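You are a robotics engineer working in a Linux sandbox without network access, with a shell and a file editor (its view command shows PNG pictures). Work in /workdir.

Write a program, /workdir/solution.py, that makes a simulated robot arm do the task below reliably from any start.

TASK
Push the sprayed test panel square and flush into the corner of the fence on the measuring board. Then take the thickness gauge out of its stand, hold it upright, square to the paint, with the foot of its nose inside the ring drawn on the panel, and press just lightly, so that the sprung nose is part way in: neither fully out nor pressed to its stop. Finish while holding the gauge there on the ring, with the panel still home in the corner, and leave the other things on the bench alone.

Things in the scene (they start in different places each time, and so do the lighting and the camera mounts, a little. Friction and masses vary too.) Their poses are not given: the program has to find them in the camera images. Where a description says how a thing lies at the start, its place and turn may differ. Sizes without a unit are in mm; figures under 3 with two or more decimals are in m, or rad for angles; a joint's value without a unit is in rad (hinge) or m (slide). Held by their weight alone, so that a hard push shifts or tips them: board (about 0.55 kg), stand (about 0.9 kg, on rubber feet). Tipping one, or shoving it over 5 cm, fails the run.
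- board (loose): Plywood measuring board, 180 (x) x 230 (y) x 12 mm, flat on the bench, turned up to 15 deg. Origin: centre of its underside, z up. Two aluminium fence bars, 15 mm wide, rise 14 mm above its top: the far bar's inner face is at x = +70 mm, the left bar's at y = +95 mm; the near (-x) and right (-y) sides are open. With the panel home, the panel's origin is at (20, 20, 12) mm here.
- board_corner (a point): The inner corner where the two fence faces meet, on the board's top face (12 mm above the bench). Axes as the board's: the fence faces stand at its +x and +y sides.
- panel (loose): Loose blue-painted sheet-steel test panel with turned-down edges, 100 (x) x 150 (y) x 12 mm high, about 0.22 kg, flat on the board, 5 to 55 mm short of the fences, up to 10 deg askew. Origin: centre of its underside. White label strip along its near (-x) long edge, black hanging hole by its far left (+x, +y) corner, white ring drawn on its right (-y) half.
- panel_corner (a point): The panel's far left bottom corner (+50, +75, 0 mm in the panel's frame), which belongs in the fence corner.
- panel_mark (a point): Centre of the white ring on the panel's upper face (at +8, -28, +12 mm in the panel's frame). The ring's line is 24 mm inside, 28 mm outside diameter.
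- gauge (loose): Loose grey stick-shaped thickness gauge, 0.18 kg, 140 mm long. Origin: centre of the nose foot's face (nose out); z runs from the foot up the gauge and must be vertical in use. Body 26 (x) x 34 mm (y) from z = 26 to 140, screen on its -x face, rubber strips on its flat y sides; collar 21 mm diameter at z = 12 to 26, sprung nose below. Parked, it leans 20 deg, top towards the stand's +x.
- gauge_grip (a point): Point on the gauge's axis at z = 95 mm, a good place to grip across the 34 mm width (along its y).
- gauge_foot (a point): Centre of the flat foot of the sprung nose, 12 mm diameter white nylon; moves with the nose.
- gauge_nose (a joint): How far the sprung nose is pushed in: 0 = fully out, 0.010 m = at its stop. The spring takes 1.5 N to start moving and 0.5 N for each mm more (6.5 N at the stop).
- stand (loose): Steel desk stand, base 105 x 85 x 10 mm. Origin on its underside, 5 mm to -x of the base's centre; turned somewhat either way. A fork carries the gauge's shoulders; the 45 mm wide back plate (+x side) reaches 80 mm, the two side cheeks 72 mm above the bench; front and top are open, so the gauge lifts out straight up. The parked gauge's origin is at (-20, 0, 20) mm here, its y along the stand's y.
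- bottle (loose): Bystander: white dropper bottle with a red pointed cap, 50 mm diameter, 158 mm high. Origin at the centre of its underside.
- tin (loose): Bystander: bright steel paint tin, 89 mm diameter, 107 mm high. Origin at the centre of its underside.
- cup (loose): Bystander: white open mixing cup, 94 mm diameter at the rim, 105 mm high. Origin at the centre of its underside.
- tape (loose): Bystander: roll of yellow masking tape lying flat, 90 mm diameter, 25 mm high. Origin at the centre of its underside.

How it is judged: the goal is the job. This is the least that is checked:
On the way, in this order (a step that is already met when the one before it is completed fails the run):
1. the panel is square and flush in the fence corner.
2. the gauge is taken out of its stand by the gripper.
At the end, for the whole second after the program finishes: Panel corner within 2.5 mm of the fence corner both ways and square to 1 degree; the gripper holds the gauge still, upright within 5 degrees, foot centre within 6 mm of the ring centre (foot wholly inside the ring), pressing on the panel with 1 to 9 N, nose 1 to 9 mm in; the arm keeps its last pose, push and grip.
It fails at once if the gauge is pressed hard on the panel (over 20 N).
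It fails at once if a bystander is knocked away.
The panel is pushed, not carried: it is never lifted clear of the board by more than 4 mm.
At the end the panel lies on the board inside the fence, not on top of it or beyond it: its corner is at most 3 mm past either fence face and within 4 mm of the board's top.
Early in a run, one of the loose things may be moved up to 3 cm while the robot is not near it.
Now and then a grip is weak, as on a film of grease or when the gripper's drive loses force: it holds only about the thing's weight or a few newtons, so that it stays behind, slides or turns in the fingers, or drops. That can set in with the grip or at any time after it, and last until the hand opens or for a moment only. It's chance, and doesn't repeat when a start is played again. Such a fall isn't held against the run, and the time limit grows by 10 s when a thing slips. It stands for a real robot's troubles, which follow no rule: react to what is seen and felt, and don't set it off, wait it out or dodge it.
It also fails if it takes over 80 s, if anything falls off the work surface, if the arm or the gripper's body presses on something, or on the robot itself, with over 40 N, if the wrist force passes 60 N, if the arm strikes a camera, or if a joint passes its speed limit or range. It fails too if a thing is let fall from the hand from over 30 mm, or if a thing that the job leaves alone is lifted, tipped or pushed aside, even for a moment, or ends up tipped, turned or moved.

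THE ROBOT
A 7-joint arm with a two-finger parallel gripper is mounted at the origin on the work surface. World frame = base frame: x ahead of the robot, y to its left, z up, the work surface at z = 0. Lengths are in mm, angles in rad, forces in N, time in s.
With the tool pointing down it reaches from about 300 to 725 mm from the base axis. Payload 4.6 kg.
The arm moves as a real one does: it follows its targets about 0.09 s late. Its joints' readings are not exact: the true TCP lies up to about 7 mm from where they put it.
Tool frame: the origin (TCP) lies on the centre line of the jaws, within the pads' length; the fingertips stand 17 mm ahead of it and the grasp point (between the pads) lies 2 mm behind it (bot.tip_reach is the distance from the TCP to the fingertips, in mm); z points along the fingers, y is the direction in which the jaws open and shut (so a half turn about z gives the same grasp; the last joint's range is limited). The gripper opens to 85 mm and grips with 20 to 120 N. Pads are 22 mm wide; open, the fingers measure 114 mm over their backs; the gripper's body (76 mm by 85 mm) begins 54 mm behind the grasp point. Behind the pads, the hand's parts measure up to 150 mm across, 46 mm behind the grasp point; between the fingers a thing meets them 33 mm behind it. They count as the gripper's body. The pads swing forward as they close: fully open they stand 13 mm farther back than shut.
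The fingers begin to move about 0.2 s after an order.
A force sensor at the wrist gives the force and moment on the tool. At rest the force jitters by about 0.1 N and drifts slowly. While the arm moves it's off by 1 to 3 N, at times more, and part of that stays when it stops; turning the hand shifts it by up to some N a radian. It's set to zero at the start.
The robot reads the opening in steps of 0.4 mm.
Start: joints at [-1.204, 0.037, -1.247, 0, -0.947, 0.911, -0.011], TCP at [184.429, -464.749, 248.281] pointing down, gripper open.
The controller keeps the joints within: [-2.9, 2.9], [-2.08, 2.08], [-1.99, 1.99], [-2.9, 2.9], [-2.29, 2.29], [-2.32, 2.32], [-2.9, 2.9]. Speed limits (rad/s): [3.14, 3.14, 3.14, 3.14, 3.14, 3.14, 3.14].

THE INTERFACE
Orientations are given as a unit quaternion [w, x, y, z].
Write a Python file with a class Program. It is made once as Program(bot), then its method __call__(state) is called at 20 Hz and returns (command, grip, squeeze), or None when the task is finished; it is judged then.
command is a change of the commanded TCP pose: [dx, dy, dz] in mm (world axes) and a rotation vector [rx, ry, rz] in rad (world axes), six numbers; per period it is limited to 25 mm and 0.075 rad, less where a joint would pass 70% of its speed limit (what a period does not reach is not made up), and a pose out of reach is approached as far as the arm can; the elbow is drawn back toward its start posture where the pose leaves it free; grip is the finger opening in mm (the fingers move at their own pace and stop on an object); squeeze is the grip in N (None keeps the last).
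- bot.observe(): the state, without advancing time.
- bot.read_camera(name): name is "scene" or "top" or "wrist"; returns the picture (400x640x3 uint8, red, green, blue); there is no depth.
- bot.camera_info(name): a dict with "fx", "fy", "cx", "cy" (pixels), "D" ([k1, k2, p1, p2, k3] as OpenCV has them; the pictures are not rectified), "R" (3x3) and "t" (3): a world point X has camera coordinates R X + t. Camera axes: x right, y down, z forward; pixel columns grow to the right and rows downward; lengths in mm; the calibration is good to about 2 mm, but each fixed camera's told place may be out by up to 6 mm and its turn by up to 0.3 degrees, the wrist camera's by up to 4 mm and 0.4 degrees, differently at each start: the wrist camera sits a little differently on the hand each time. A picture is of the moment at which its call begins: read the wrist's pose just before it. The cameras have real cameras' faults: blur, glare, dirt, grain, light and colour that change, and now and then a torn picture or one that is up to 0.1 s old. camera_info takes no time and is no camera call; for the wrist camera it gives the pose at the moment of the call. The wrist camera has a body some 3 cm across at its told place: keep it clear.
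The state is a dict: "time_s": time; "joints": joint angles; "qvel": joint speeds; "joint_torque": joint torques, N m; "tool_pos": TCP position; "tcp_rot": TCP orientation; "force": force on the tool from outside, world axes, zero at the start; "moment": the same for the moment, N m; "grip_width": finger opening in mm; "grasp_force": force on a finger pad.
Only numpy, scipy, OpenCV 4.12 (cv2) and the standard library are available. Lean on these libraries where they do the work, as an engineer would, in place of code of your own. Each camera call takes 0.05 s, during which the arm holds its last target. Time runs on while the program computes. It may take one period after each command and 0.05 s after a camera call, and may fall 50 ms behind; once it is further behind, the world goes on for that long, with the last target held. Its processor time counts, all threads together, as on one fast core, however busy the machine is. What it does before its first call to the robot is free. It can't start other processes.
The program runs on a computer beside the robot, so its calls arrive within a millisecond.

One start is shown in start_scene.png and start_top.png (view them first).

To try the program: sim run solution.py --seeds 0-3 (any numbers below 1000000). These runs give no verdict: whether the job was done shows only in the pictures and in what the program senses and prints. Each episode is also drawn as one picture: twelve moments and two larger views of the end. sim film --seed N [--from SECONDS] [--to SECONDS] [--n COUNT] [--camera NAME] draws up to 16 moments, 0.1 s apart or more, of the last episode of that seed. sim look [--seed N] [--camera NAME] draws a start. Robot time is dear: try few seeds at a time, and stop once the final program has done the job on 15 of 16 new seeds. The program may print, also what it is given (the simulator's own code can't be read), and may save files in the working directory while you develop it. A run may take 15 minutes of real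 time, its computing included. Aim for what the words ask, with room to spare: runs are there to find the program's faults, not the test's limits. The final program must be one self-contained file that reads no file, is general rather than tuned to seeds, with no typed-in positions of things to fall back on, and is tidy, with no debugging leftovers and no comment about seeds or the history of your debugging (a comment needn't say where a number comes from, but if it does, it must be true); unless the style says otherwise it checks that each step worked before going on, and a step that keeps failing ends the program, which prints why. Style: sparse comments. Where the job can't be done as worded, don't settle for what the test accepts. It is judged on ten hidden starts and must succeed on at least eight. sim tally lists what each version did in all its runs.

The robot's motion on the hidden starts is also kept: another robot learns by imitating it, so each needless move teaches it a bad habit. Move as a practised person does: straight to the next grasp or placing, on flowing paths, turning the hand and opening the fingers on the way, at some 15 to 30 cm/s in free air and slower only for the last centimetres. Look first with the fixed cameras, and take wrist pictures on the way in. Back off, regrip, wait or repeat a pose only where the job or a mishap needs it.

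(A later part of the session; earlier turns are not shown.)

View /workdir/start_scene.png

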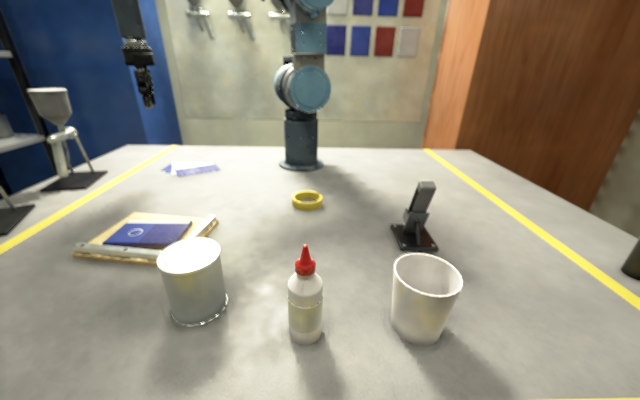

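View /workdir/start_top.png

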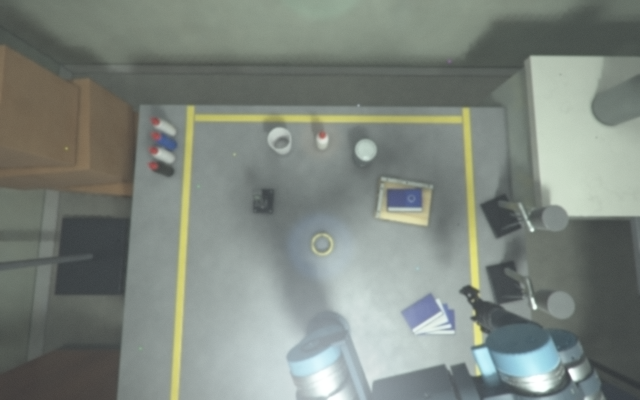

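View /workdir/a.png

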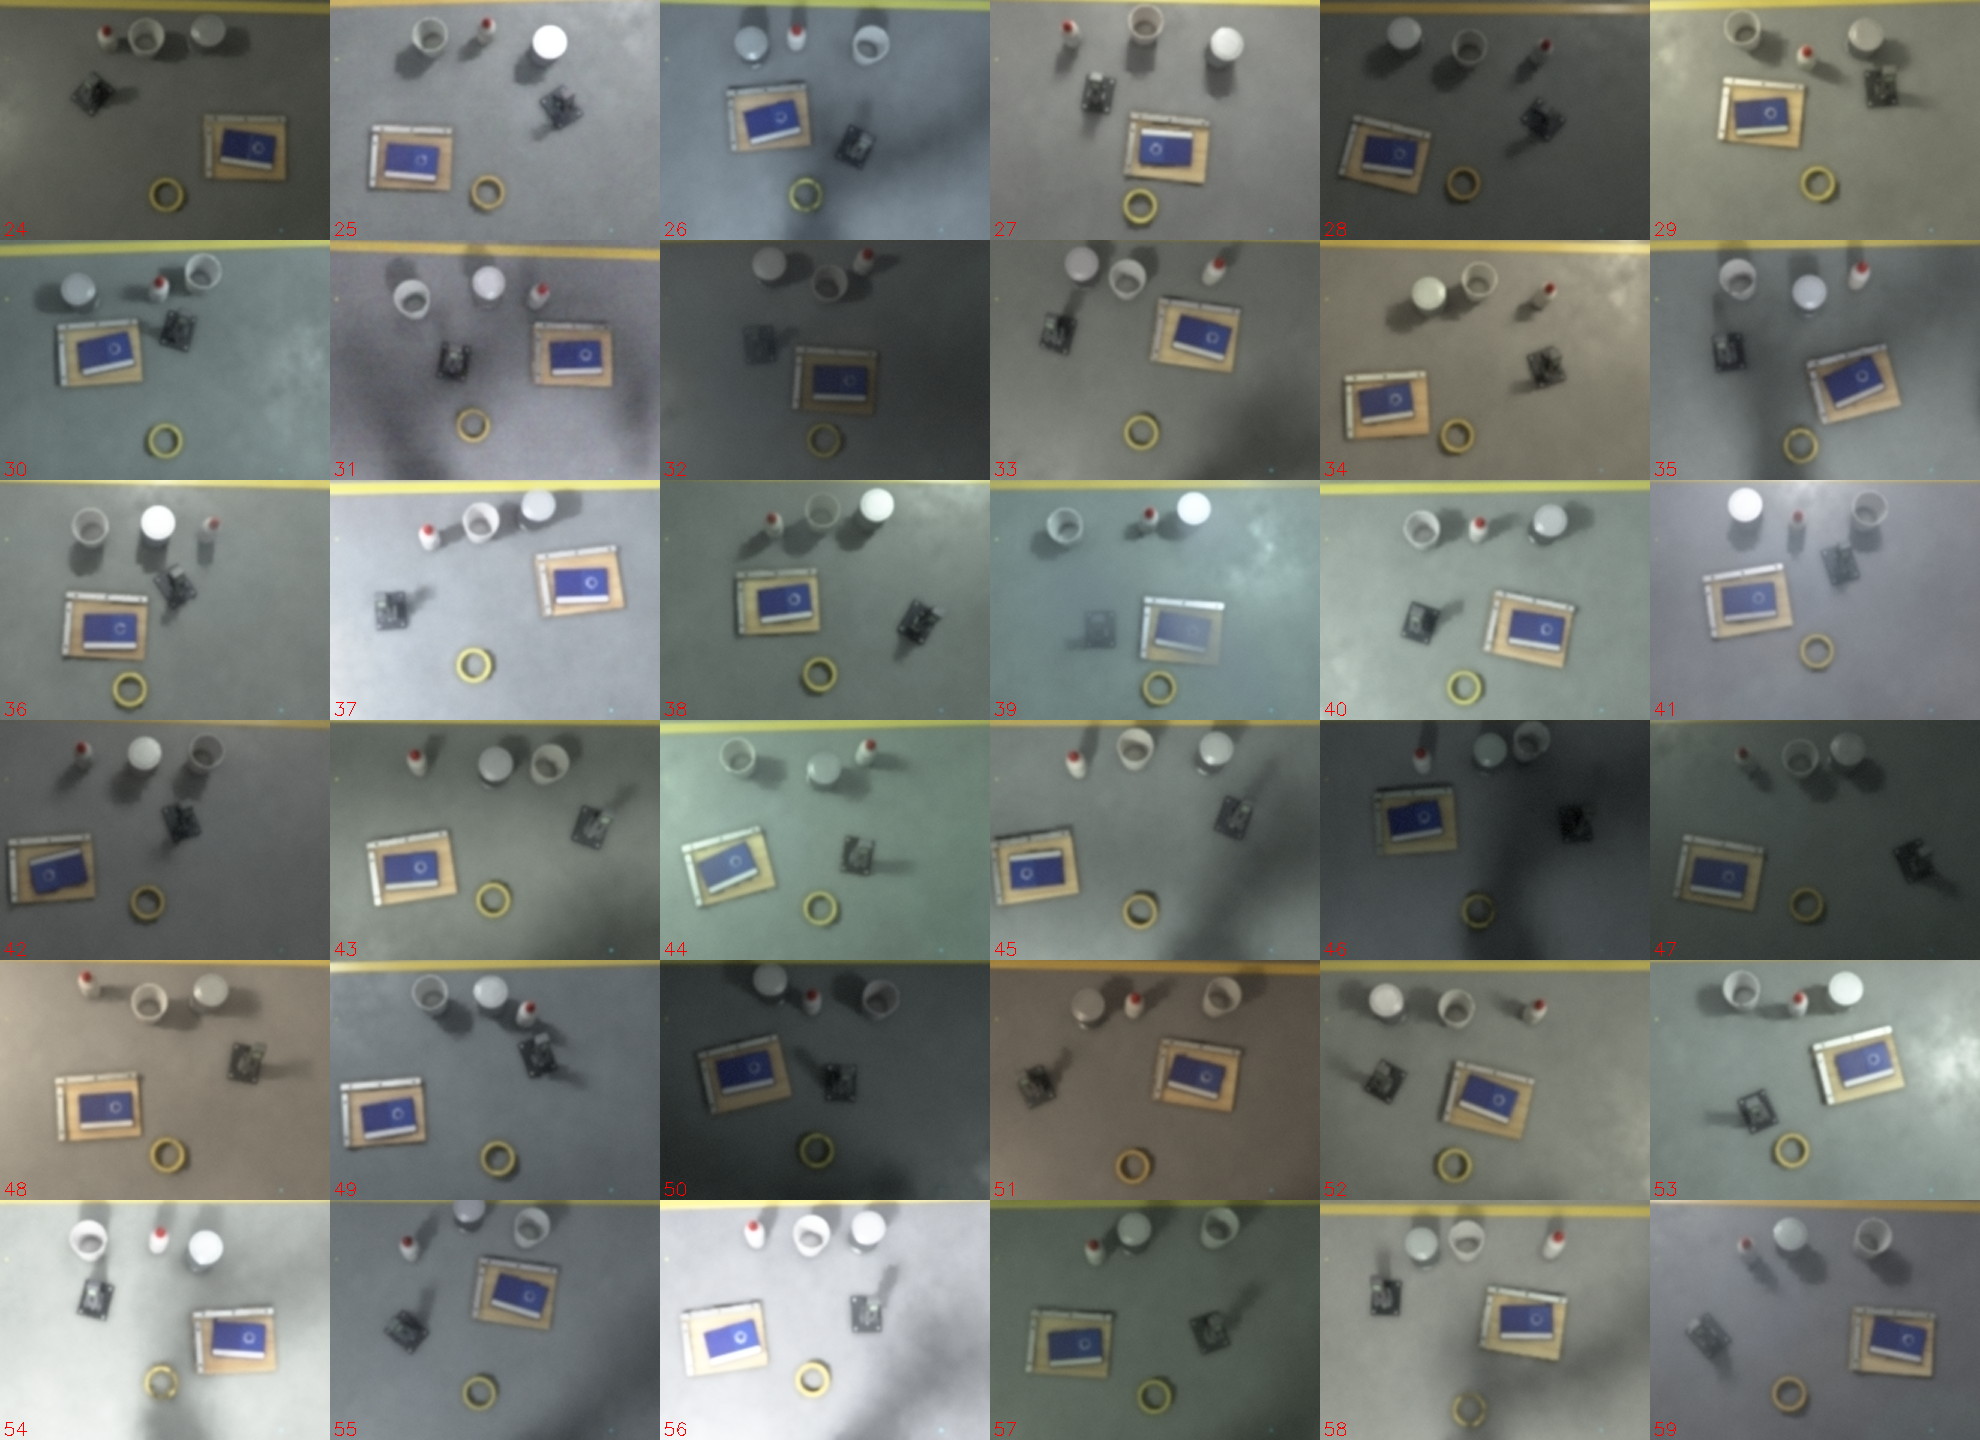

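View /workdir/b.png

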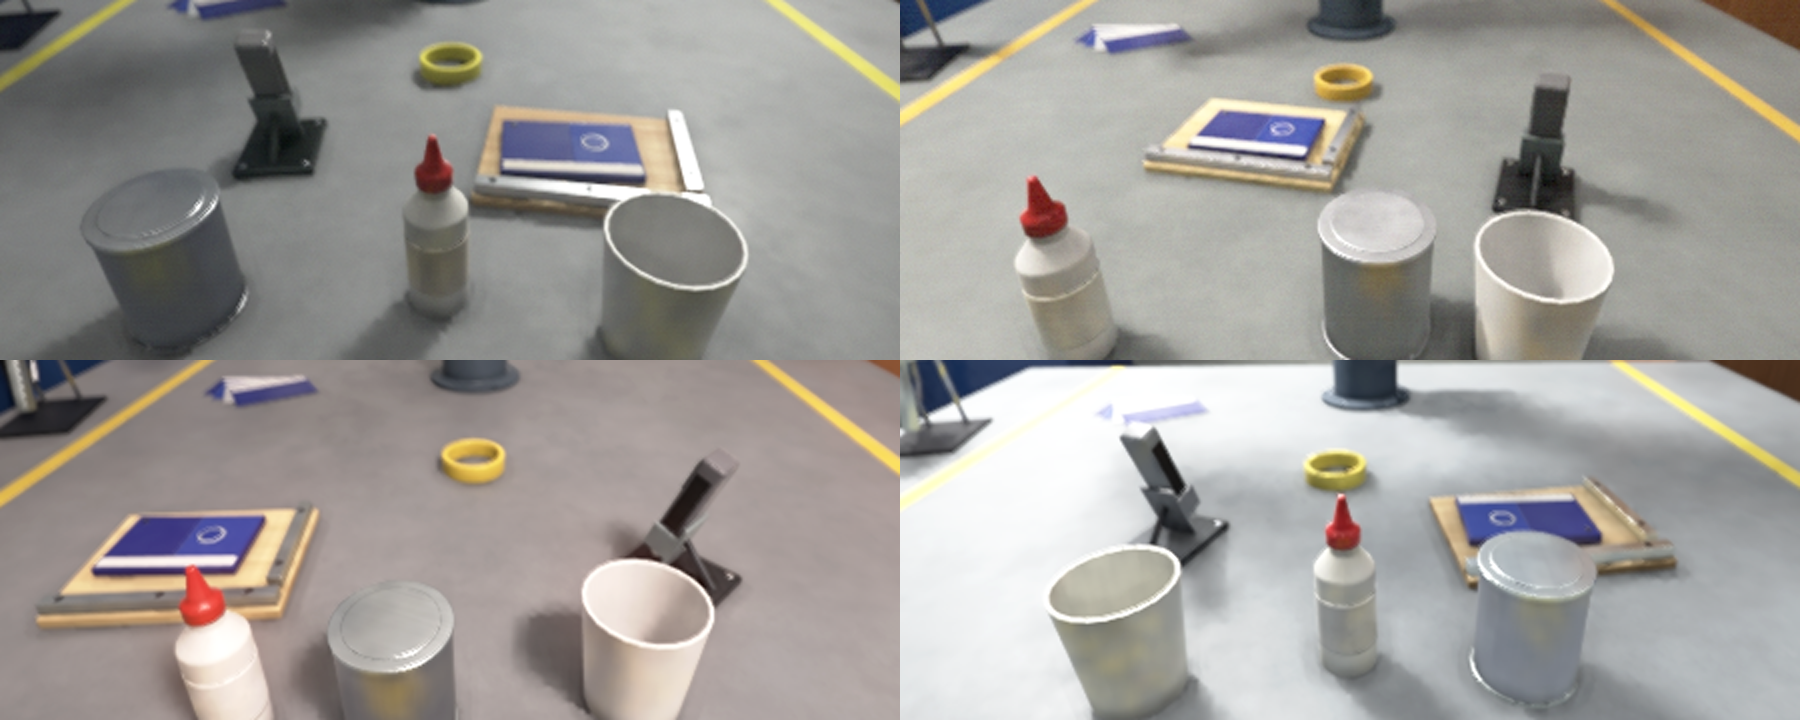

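```bash
cd /workdir; cat > base.py <<'E'
import numpy as np, cv2, pickle, os
from scipy.spatial.transform import Rotation as Ro
DOWN=Ro.from_euler('x',np.pi)
W=np.array([1,1,1,200,200,200.])
def hand(q): return Ro.from_euler('ZYX',q[3:])*DOWN
class Base:
    def __init__(s,bot):
        s.bot=bot; s.log=[]; s.pics=[]; s.g=s.run(); s.grip=85; s.sq=20; s.q=None
    def __call__(s,st):
        s.st=st
        if s.q is None:
            s.q=np.r_[st['tool_pos'],(Ro.from_quat(st['tcp_rot'],scalar_first=True)*DOWN.inv()).as_euler('ZYX')]; s.v=np.zeros(6)
        q0=s.q.copy()
        s.log.append(dict(st,q=q0))
        try: next(s.g)
        except StopIteration:
            pickle.dump((s.log,s.pics),open('/workdir/d/%s_%d.pkl'%(s.name,int(abs(s.bot.camera_info('top')['t'][0])*100)),'wb')); return None
        return np.r_[s.q[:3]-q0[:3],(hand(s.q)*hand(q0).inv()).as_rotvec()],s.grip,s.sq
    def snap(s,tag,n='wrist'):
        st=s.bot.observe(); ci=s.bot.camera_info(n); im=s.bot.read_camera(n)
        s.pics.append((tag,n,st,ci,im)); return im,ci
    def go(s,goal,vmax=250,a=700,stop=None):
        goal=np.array(goal,float)
        while True:
            d=(goal-s.q)*W; L=np.linalg.norm(d)
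            if L<0.05 and np.linalg.norm(s.v)<40: s.v[:]=0; return
            if stop and stop(): s.v[:]=0; return
            want=d/max(L,1e-9)*min(vmax,np.sqrt(2*a*.8*L),L/.05)
            dv=want-s.v; s.v+=dv*min(1,a*.05*1.5/max(np.linalg.norm(dv),1e-9))
            s.q=s.q+s.v*.05/W; yield
    def wait(s,t):
        for _ in range(int(t/.05)): yield
E
cat base.py > p1.py; sed -n '1,/^if __name__/p' coarse.py | head -n -1 >> p1.py; cat >> p1.py <<'E'
class Program(Base):
    name='p1'
    def run(s):
        im,ci=s.snap('top','top'); s.snap('scene','scene')
        p,g=coarse(im,ci); print(p,g)
        _,x,y,a=p
        for z,yaw in((250,0),(200,.785),(120,.785),(50,.785)):
            yield from s.go([x-20,y-20*(yaw>0)*2,z,a+yaw,0,0]); yield from s.wait(.3); s.snap('b%d'%z)
        for w in (70,55,40,34,0):
            s.grip=w; yield from s.wait(.7); s.snap('f%d'%w)
        s.grip=85
        yield from s.go([x-20,y-20,250,a,0,0])
        _,x,y,a=g; u=np.array([np.cos(a),np.sin(a)])
        for z,dx,pt in((280,0,0),(220,0,0),(180,15,0),(220,50,.35),(175,35,.35)):
            yield from s.go([x+dx*u[0],y+dx*u[1],z,a,pt,0]); yield from s.wait(.3); s.snap('g%d_%d'%(z,pt*100))
        s.snap('e','scene'); s.snap('e','top')
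E
sim run p1.py --seeds 3-4; cat > sheet.py <<'E'
import pickle,sys,cv2,numpy as np
log,pics=pickle.load(open(sys.argv[1],'rb'))[:2]
sel=eval(sys.argv[2]) if len(sys.argv)>2 else range(len(pics))
c=[]
for i in sel:
    t,n,st,ci,im=pics[i][:5]; v=im[...,::-1].copy(); cv2.putText(v,'%d %s %.2f'%(i,t,st['time_s']),(3,15),0,.5,(0,0,255)); c.append(v)
while len(c)%3: c.append(c[0]*0)
cv2.imwrite(sys.argv[3] if len(sys.argv)>3 else 'a.png',np.vstack([np.hstack(c[i:i+3]) for i in range(0,len(c),3)]))
E
ls d
```

```text
seed 3: ran (17.85 s, 0.2 s of it while the program computed)
  peaks (forces smoothed over 0.04 s; joint_speed as a share of its limit): {'wrist_N': 1.46, 'joint_speed': 0.7}
  printed:
    (0.5663580298423767, 636.0, -182.0, np.float64(0.0)) (0.448417991399765, 640.0, 158.0, np.float64(-0.17453292519943295))
seed 4: ran (19.12 s, 0.23 s of it while the program computed)
  peaks (forces smoothed over 0.04 s; joint_speed as a share of its limit): {'wrist_N': 1.16, 'joint_speed': 0.63}
  printed:
    (0.5526214838027954, 524.0, 238.0, np.float64(-0.2617993877991494)) (0.39804697036743164, 512.0, -210.0, np.float64(-0.4363323129985824))
seed 3 drawn, picture: /workdir/pics/film_4_3.png
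seed 4 drawn, picture: /workdir/pics/film_4_4.png
2 run
p1_4210.pkl
p1_4223.pkl
s_0_870.pkl
s_1_869.pkl
```

```bash
cd /workdir; python3 sheet.py d/p1_4210.pkl "range(2,17)" a.png;python3 sheet.py d/p1_4223.pkl "range(2,17)" b.png
```

View /workdir/a.png

View /workdir/b.png

View /workdir/pics/film_4_3.png

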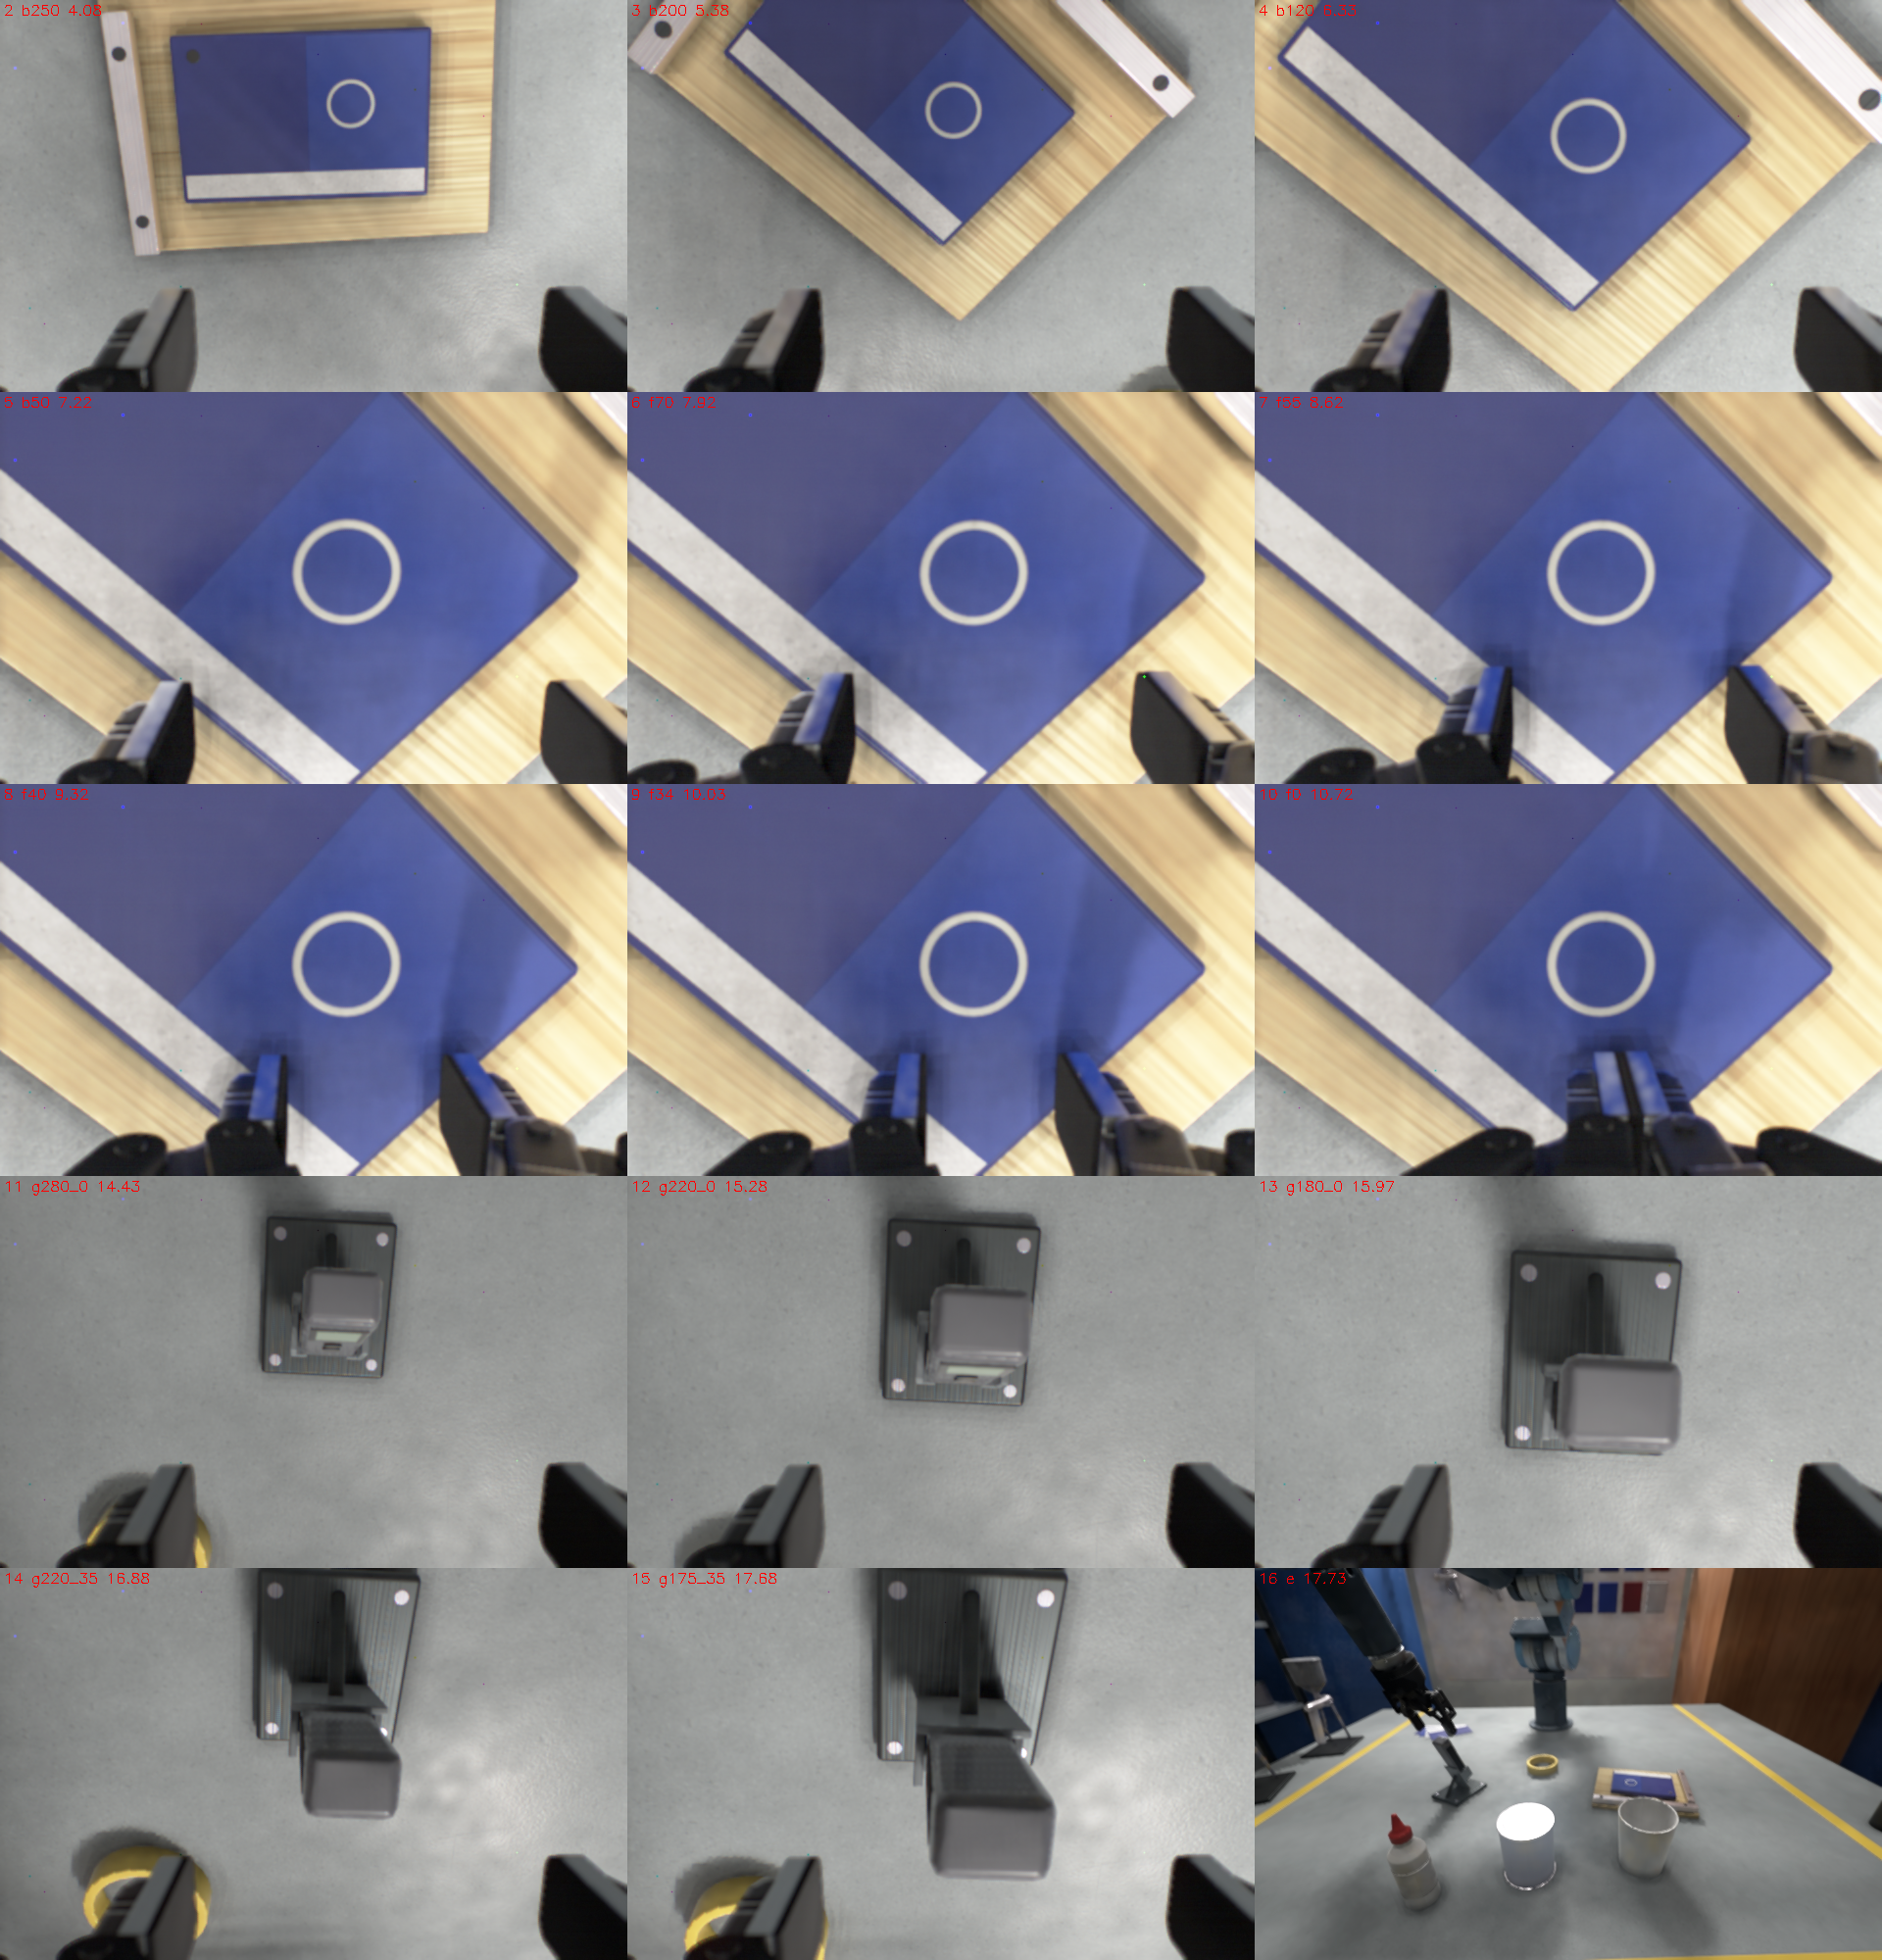

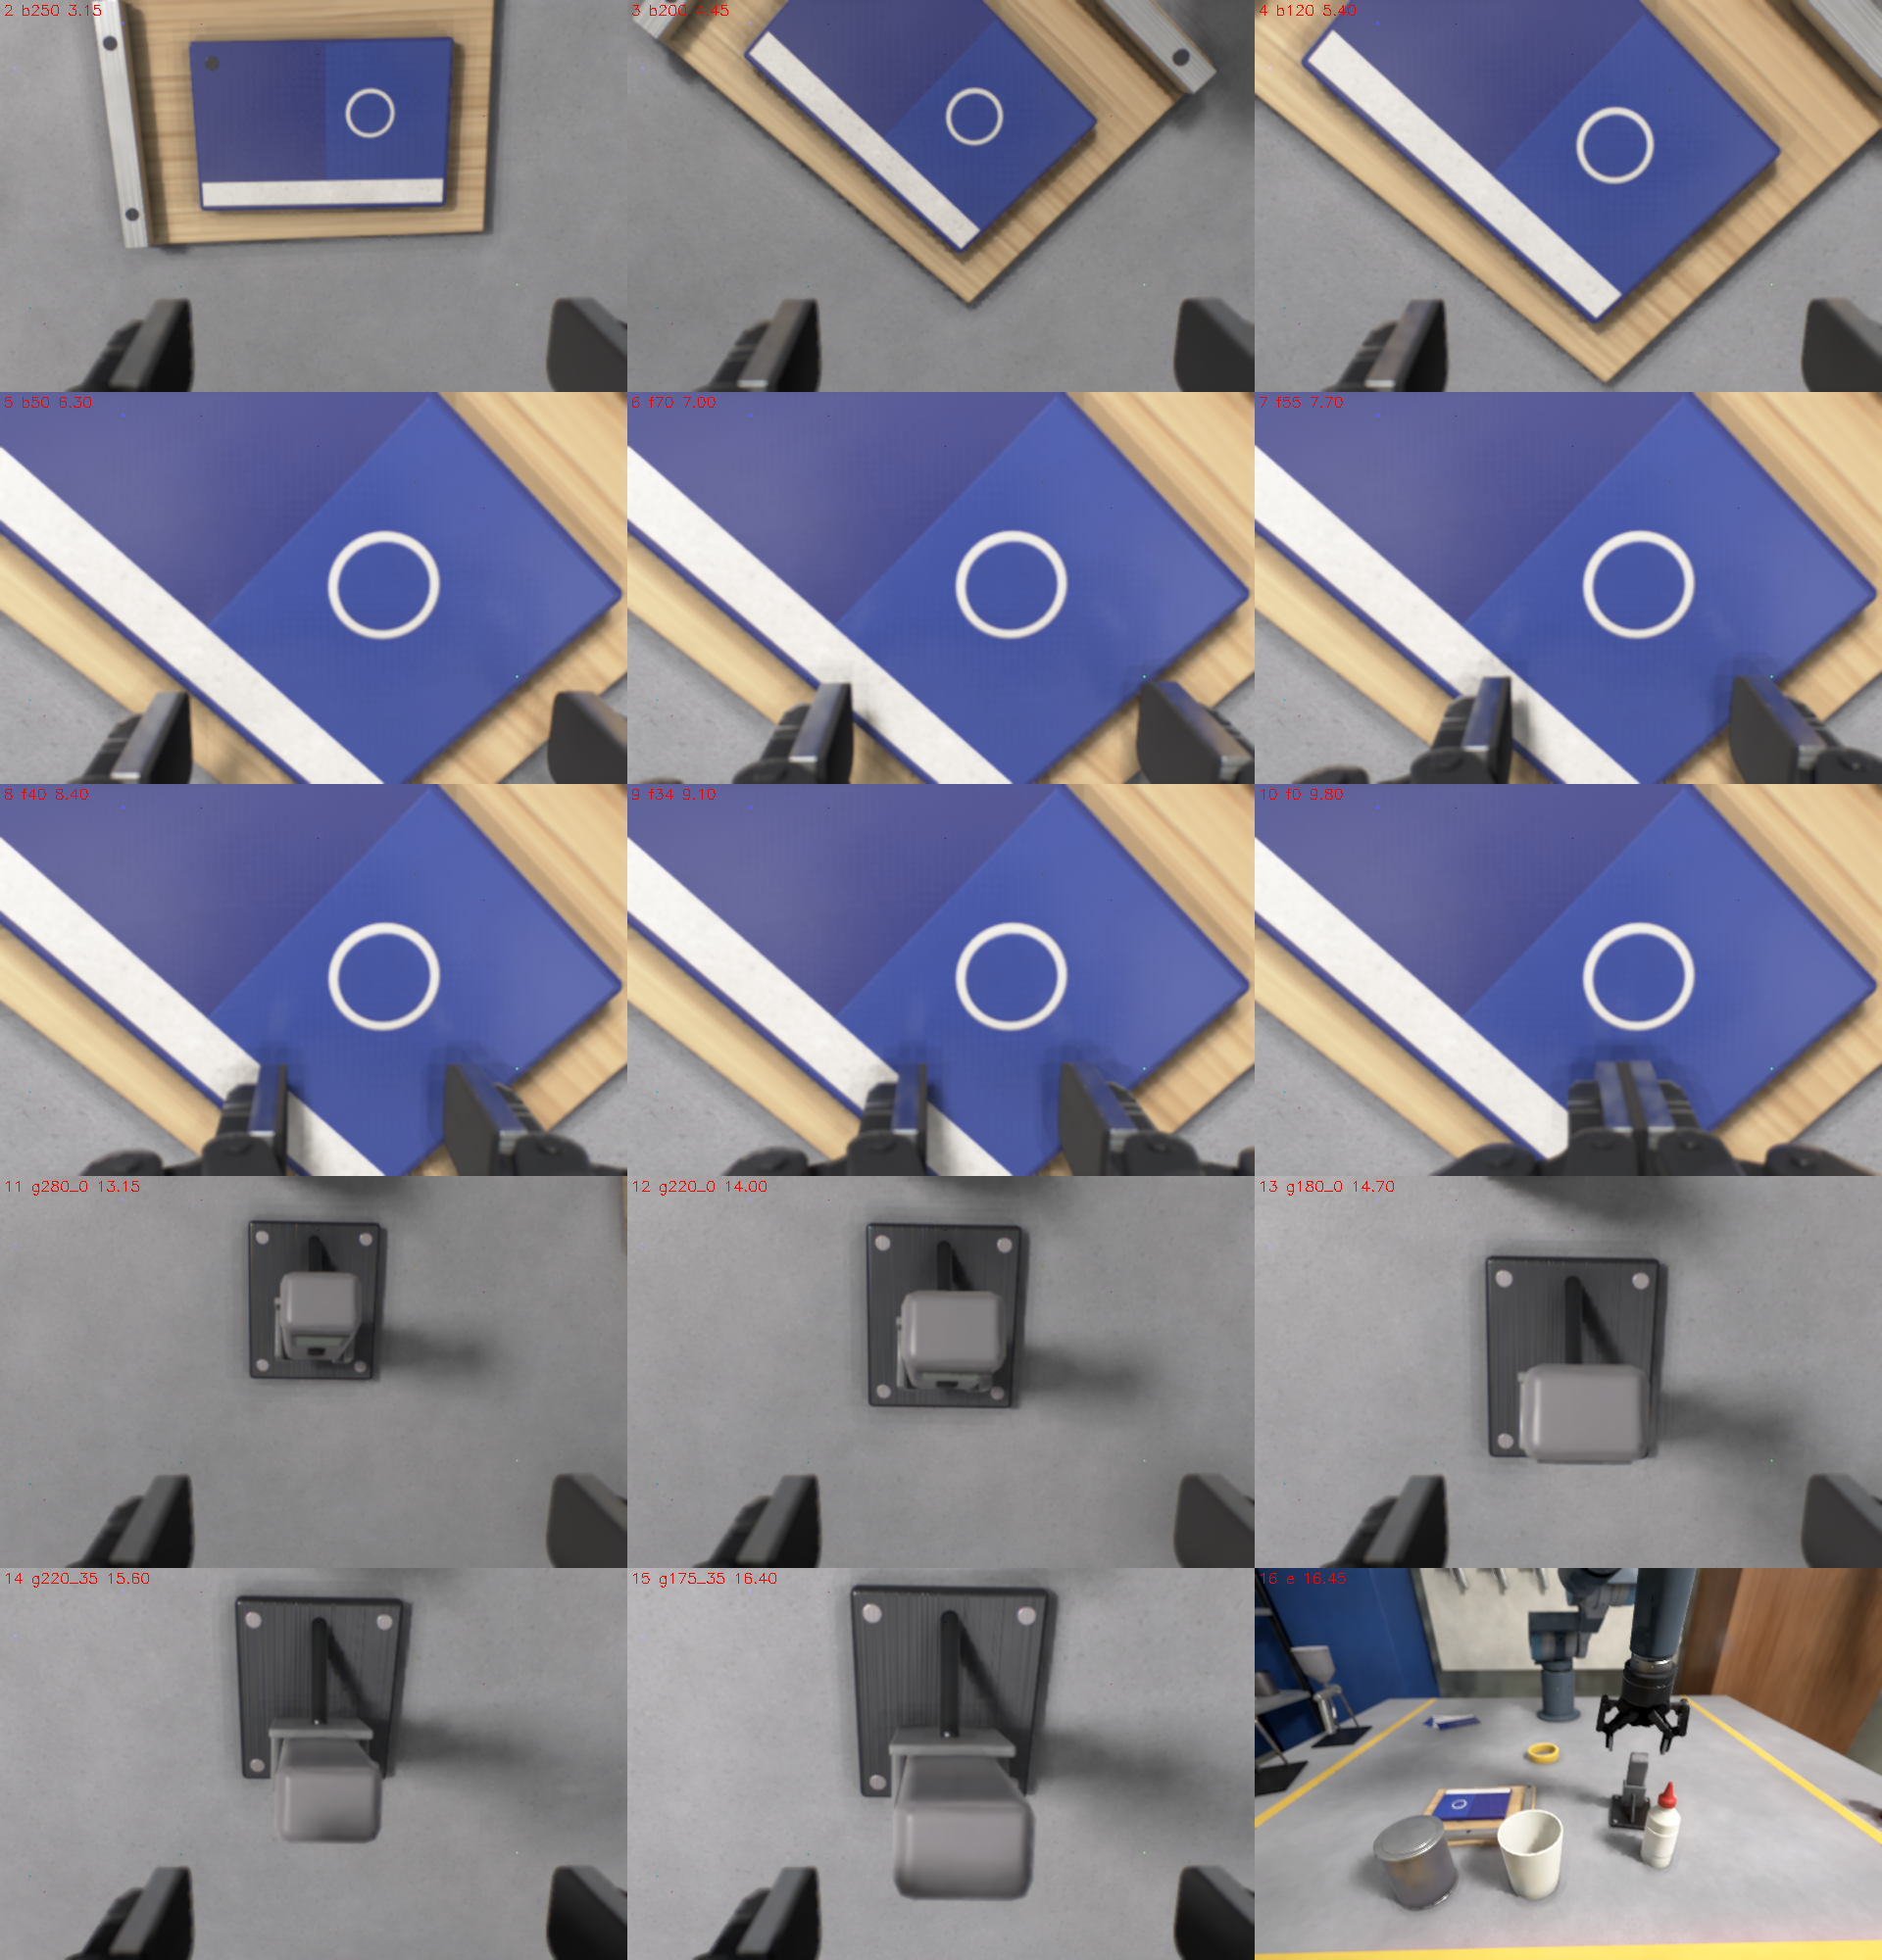

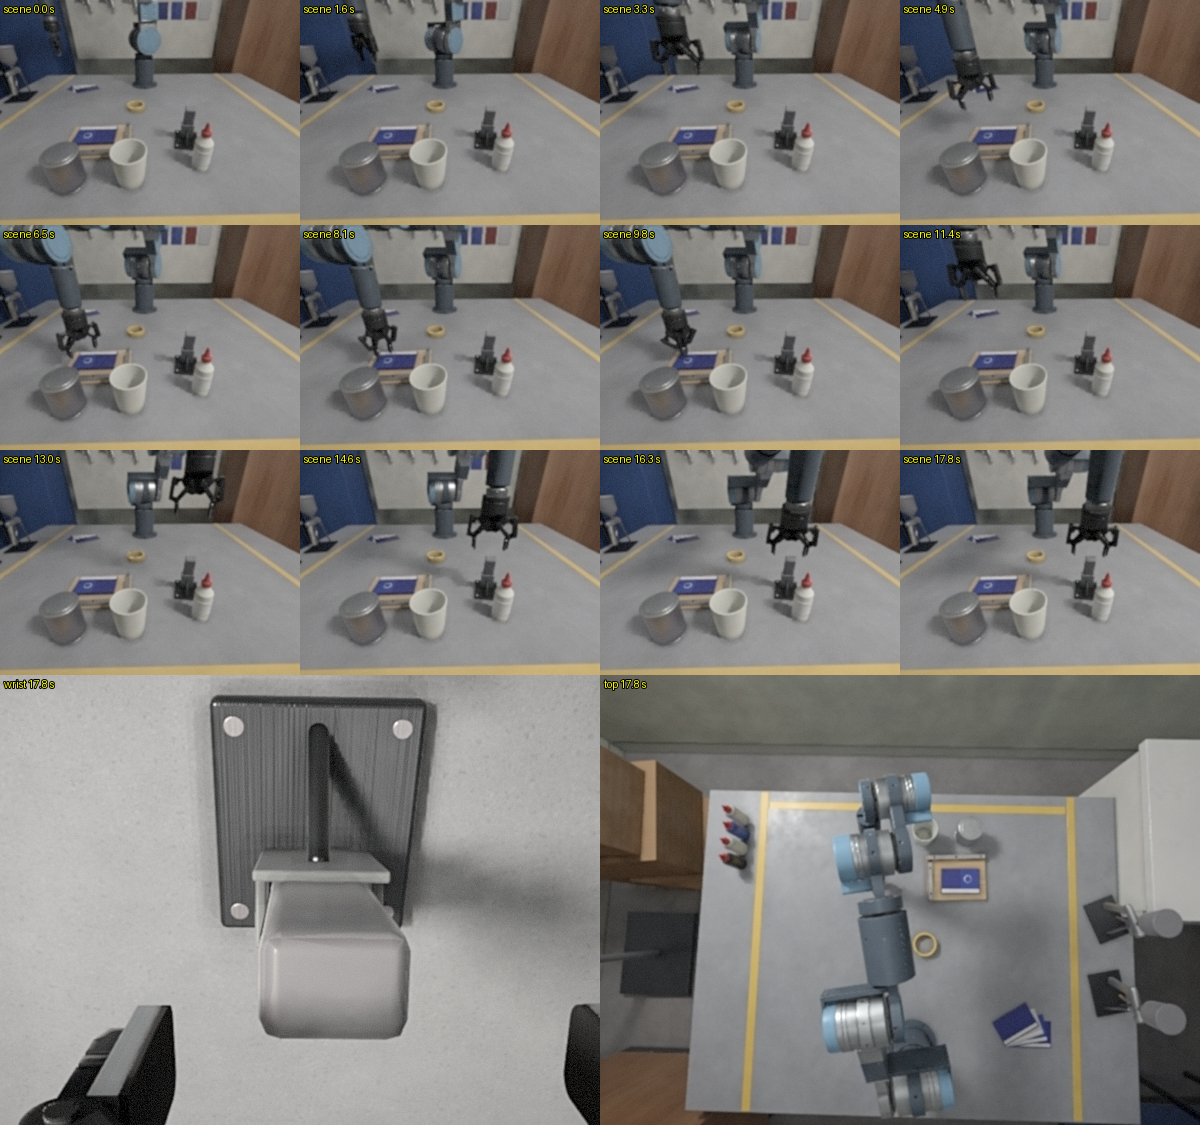

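```bash
cd /workdir; python3 -c "import matplotlib; print(matplotlib.__version__)"; cat > plot.py <<'E'
import numpy as np,cv2
COL=[(0,0,220),(0,150,0),(220,0,0),(0,0,0),(0,160,220),(200,0,200),(180,180,0)]
def plot(t,panels,fn='a.png',w=1600,h=220):
    out=[]
    for name,Y in panels:
        Y=np.asarray(Y,float).reshape(len(t),-1); im=np.full((h,w,3),255,np.uint8)
        lo,hi=np.nanmin(Y),np.nanmax(Y); hi+=1e-6
        X=(t-t[0])/(t[-1]-t[0])*(w-70)+60
        for k in range(int(t[0])+1,int(t[-1])+1):
            x=int(np.interp(k,t,X)); cv2.line(im,(x,0),(x,h),(225,225,225)); cv2.putText(im,str(k),(x,h-3),0,.4,0)
        for v in np.linspace(lo,hi,5):
            y=int(h-15-(v-lo)/(hi-lo)*(h-30)); cv2.line(im,(60,y),(w,y),(225,225,225)); cv2.putText(im,'%.2f'%v,(0,y),0,.4,0)
        for j in range(Y.shape[1]):
            cv2.polylines(im,[np.int32(np.c_[X,h-15-(Y[:,j]-lo)/(hi-lo)*(h-30)])],False,COL[j%7],1,cv2.LINE_AA)
        cv2.putText(im,name,(70,15),0,.5,0); out.append(im)
    cv2.imwrite(fn,np.vstack(out))
if __name__=='__main__':
    import pickle,sys
    from scipy.spatial.transform import Rotation as Ro
    log=pickle.load(open(sys.argv[1],'rb'))[0]
    if len(sys.argv)>2: log=[l for l in log if float(sys.argv[2])<=l['time_s']<=float(sys.argv[3])]
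    g=lambda k:np.array([l[k] for l in log]); t=g('time_s'); P=g('tool_pos')
    plot(t,[('pos',P-P[-1]*[1,1,0]),('vel',np.gradient(P,t,axis=0)),('cmd-pos',np.clip(g('q')[:,:3]-P,-5,5)),('force',g('force')),('moment',g('moment')),('grip',np.c_[g('grip_width'),g('grasp_force')]),('joints',g('joints'))])
E
python3 plot.py d/p1_4210.pkl
cat > kin.py <<'E'
import pickle,glob,numpy as np
from scipy.spatial.transform import Rotation as Ro
from scipy.optimize import least_squares
np.set_printoptions(precision=3,suppress=True,linewidth=150)
L=sum([pickle.load(open(f,'rb'))[0] for f in glob.glob('d/p1*')],[])[::3]
J=np.array([l['joints'] for l in L]);P=np.array([l['tool_pos'] for l in L]);R=Ro.from_quat([l['tcp_rot'] for l in L],scalar_first=True)
print(J.min(0),J.max(0))
import itertools
AX=np.r_[np.eye(3),-np.eye(3)]
res=[]
Js=J[::25];Rs=R[::25].as_matrix()
M=[[Ro.from_rotvec(np.outer(Js[:,i],a)).as_matrix() for a in AX] for i in range(7)]
def rec(i,A,c):
    if i==7:
        E=A.transpose(0,2,1)@Rs; res.append((E.std(0).sum(),c,E[0])); return
    for k in ((2,5) if i==0 else range(6)): rec(i+1,A@M[i][k],c+[k])
rec(0,np.eye(3),[])
res.sort(key=lambda r:r[0])
for r in res[:4]:print(r)
c=res[0][1];A=np.tile(np.eye(3),(len(J),1,1));cols=[A]
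for i in range(7): A=A@Ro.from_rotvec(np.outer(J[:,i],AX[c[i]])).as_matrix(); cols.append(A)
X=np.concatenate(cols,2).reshape(-1,24);s,_,rk,_=np.linalg.lstsq(X,P.ravel(),rcond=1e-5);print(rk,s.reshape(8,3),np.abs(X@s-P.ravel()).max())
E
python3 kin.py
```

View /workdir/a.png

```text
[-1.204 -0.389 -1.578 -0.001 -1.174  0.644 -1.14 ] [ 0.431  1.254  0.001  0.098 -0.001  2.11   0.693]
(np.float64(1.2573302884921429e-15), [2, 1, 4, 2, 4, 1, 2], array([[-1.,  0.,  0.],
       [-0., -1., -0.],
       [-0., -0.,  1.]]))
(np.float64(0.12182816858140132), [2, 1, 4, 0, 4, 1, 2], array([[-1., -0., -0.],
       [ 0., -1.,  0.],
       [-0.,  0.,  1.]]))
(np.float64(0.13058907541072803), [2, 1, 4, 4, 4, 1, 2], array([[-1.,  0.,  0.],
       [-0., -1.,  0.],
       [ 0.,  0.,  1.]]))
(np.float64(0.13318294610778011), [2, 1, 4, 3, 4, 1, 2], array([[-1.,  0., -0.],
       [-0., -1.,  0.],
       [-0.,  0.,  1.]]))
17 [[ -0.      0.    147.645]
 [ -0.      4.28  147.645]
 [ -0.      4.28  277.35 ]
 [ -0.      4.28  197.93 ]
 [  0.     -2.4   197.93 ]
 [  0.     -2.4   139.3  ]
 [ -0.     -2.4   175.385]
 [ -0.      0.    175.385]] 7.460698725481052e-13
Traceback (most recent call last):
  File "<string>", line 1, in <module>
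    import matplotlib; print(matplotlib.__version__)
    ^^^^^^^^^^^^^^^^^
ModuleNotFoundError: No module named 'matplotlib'
```

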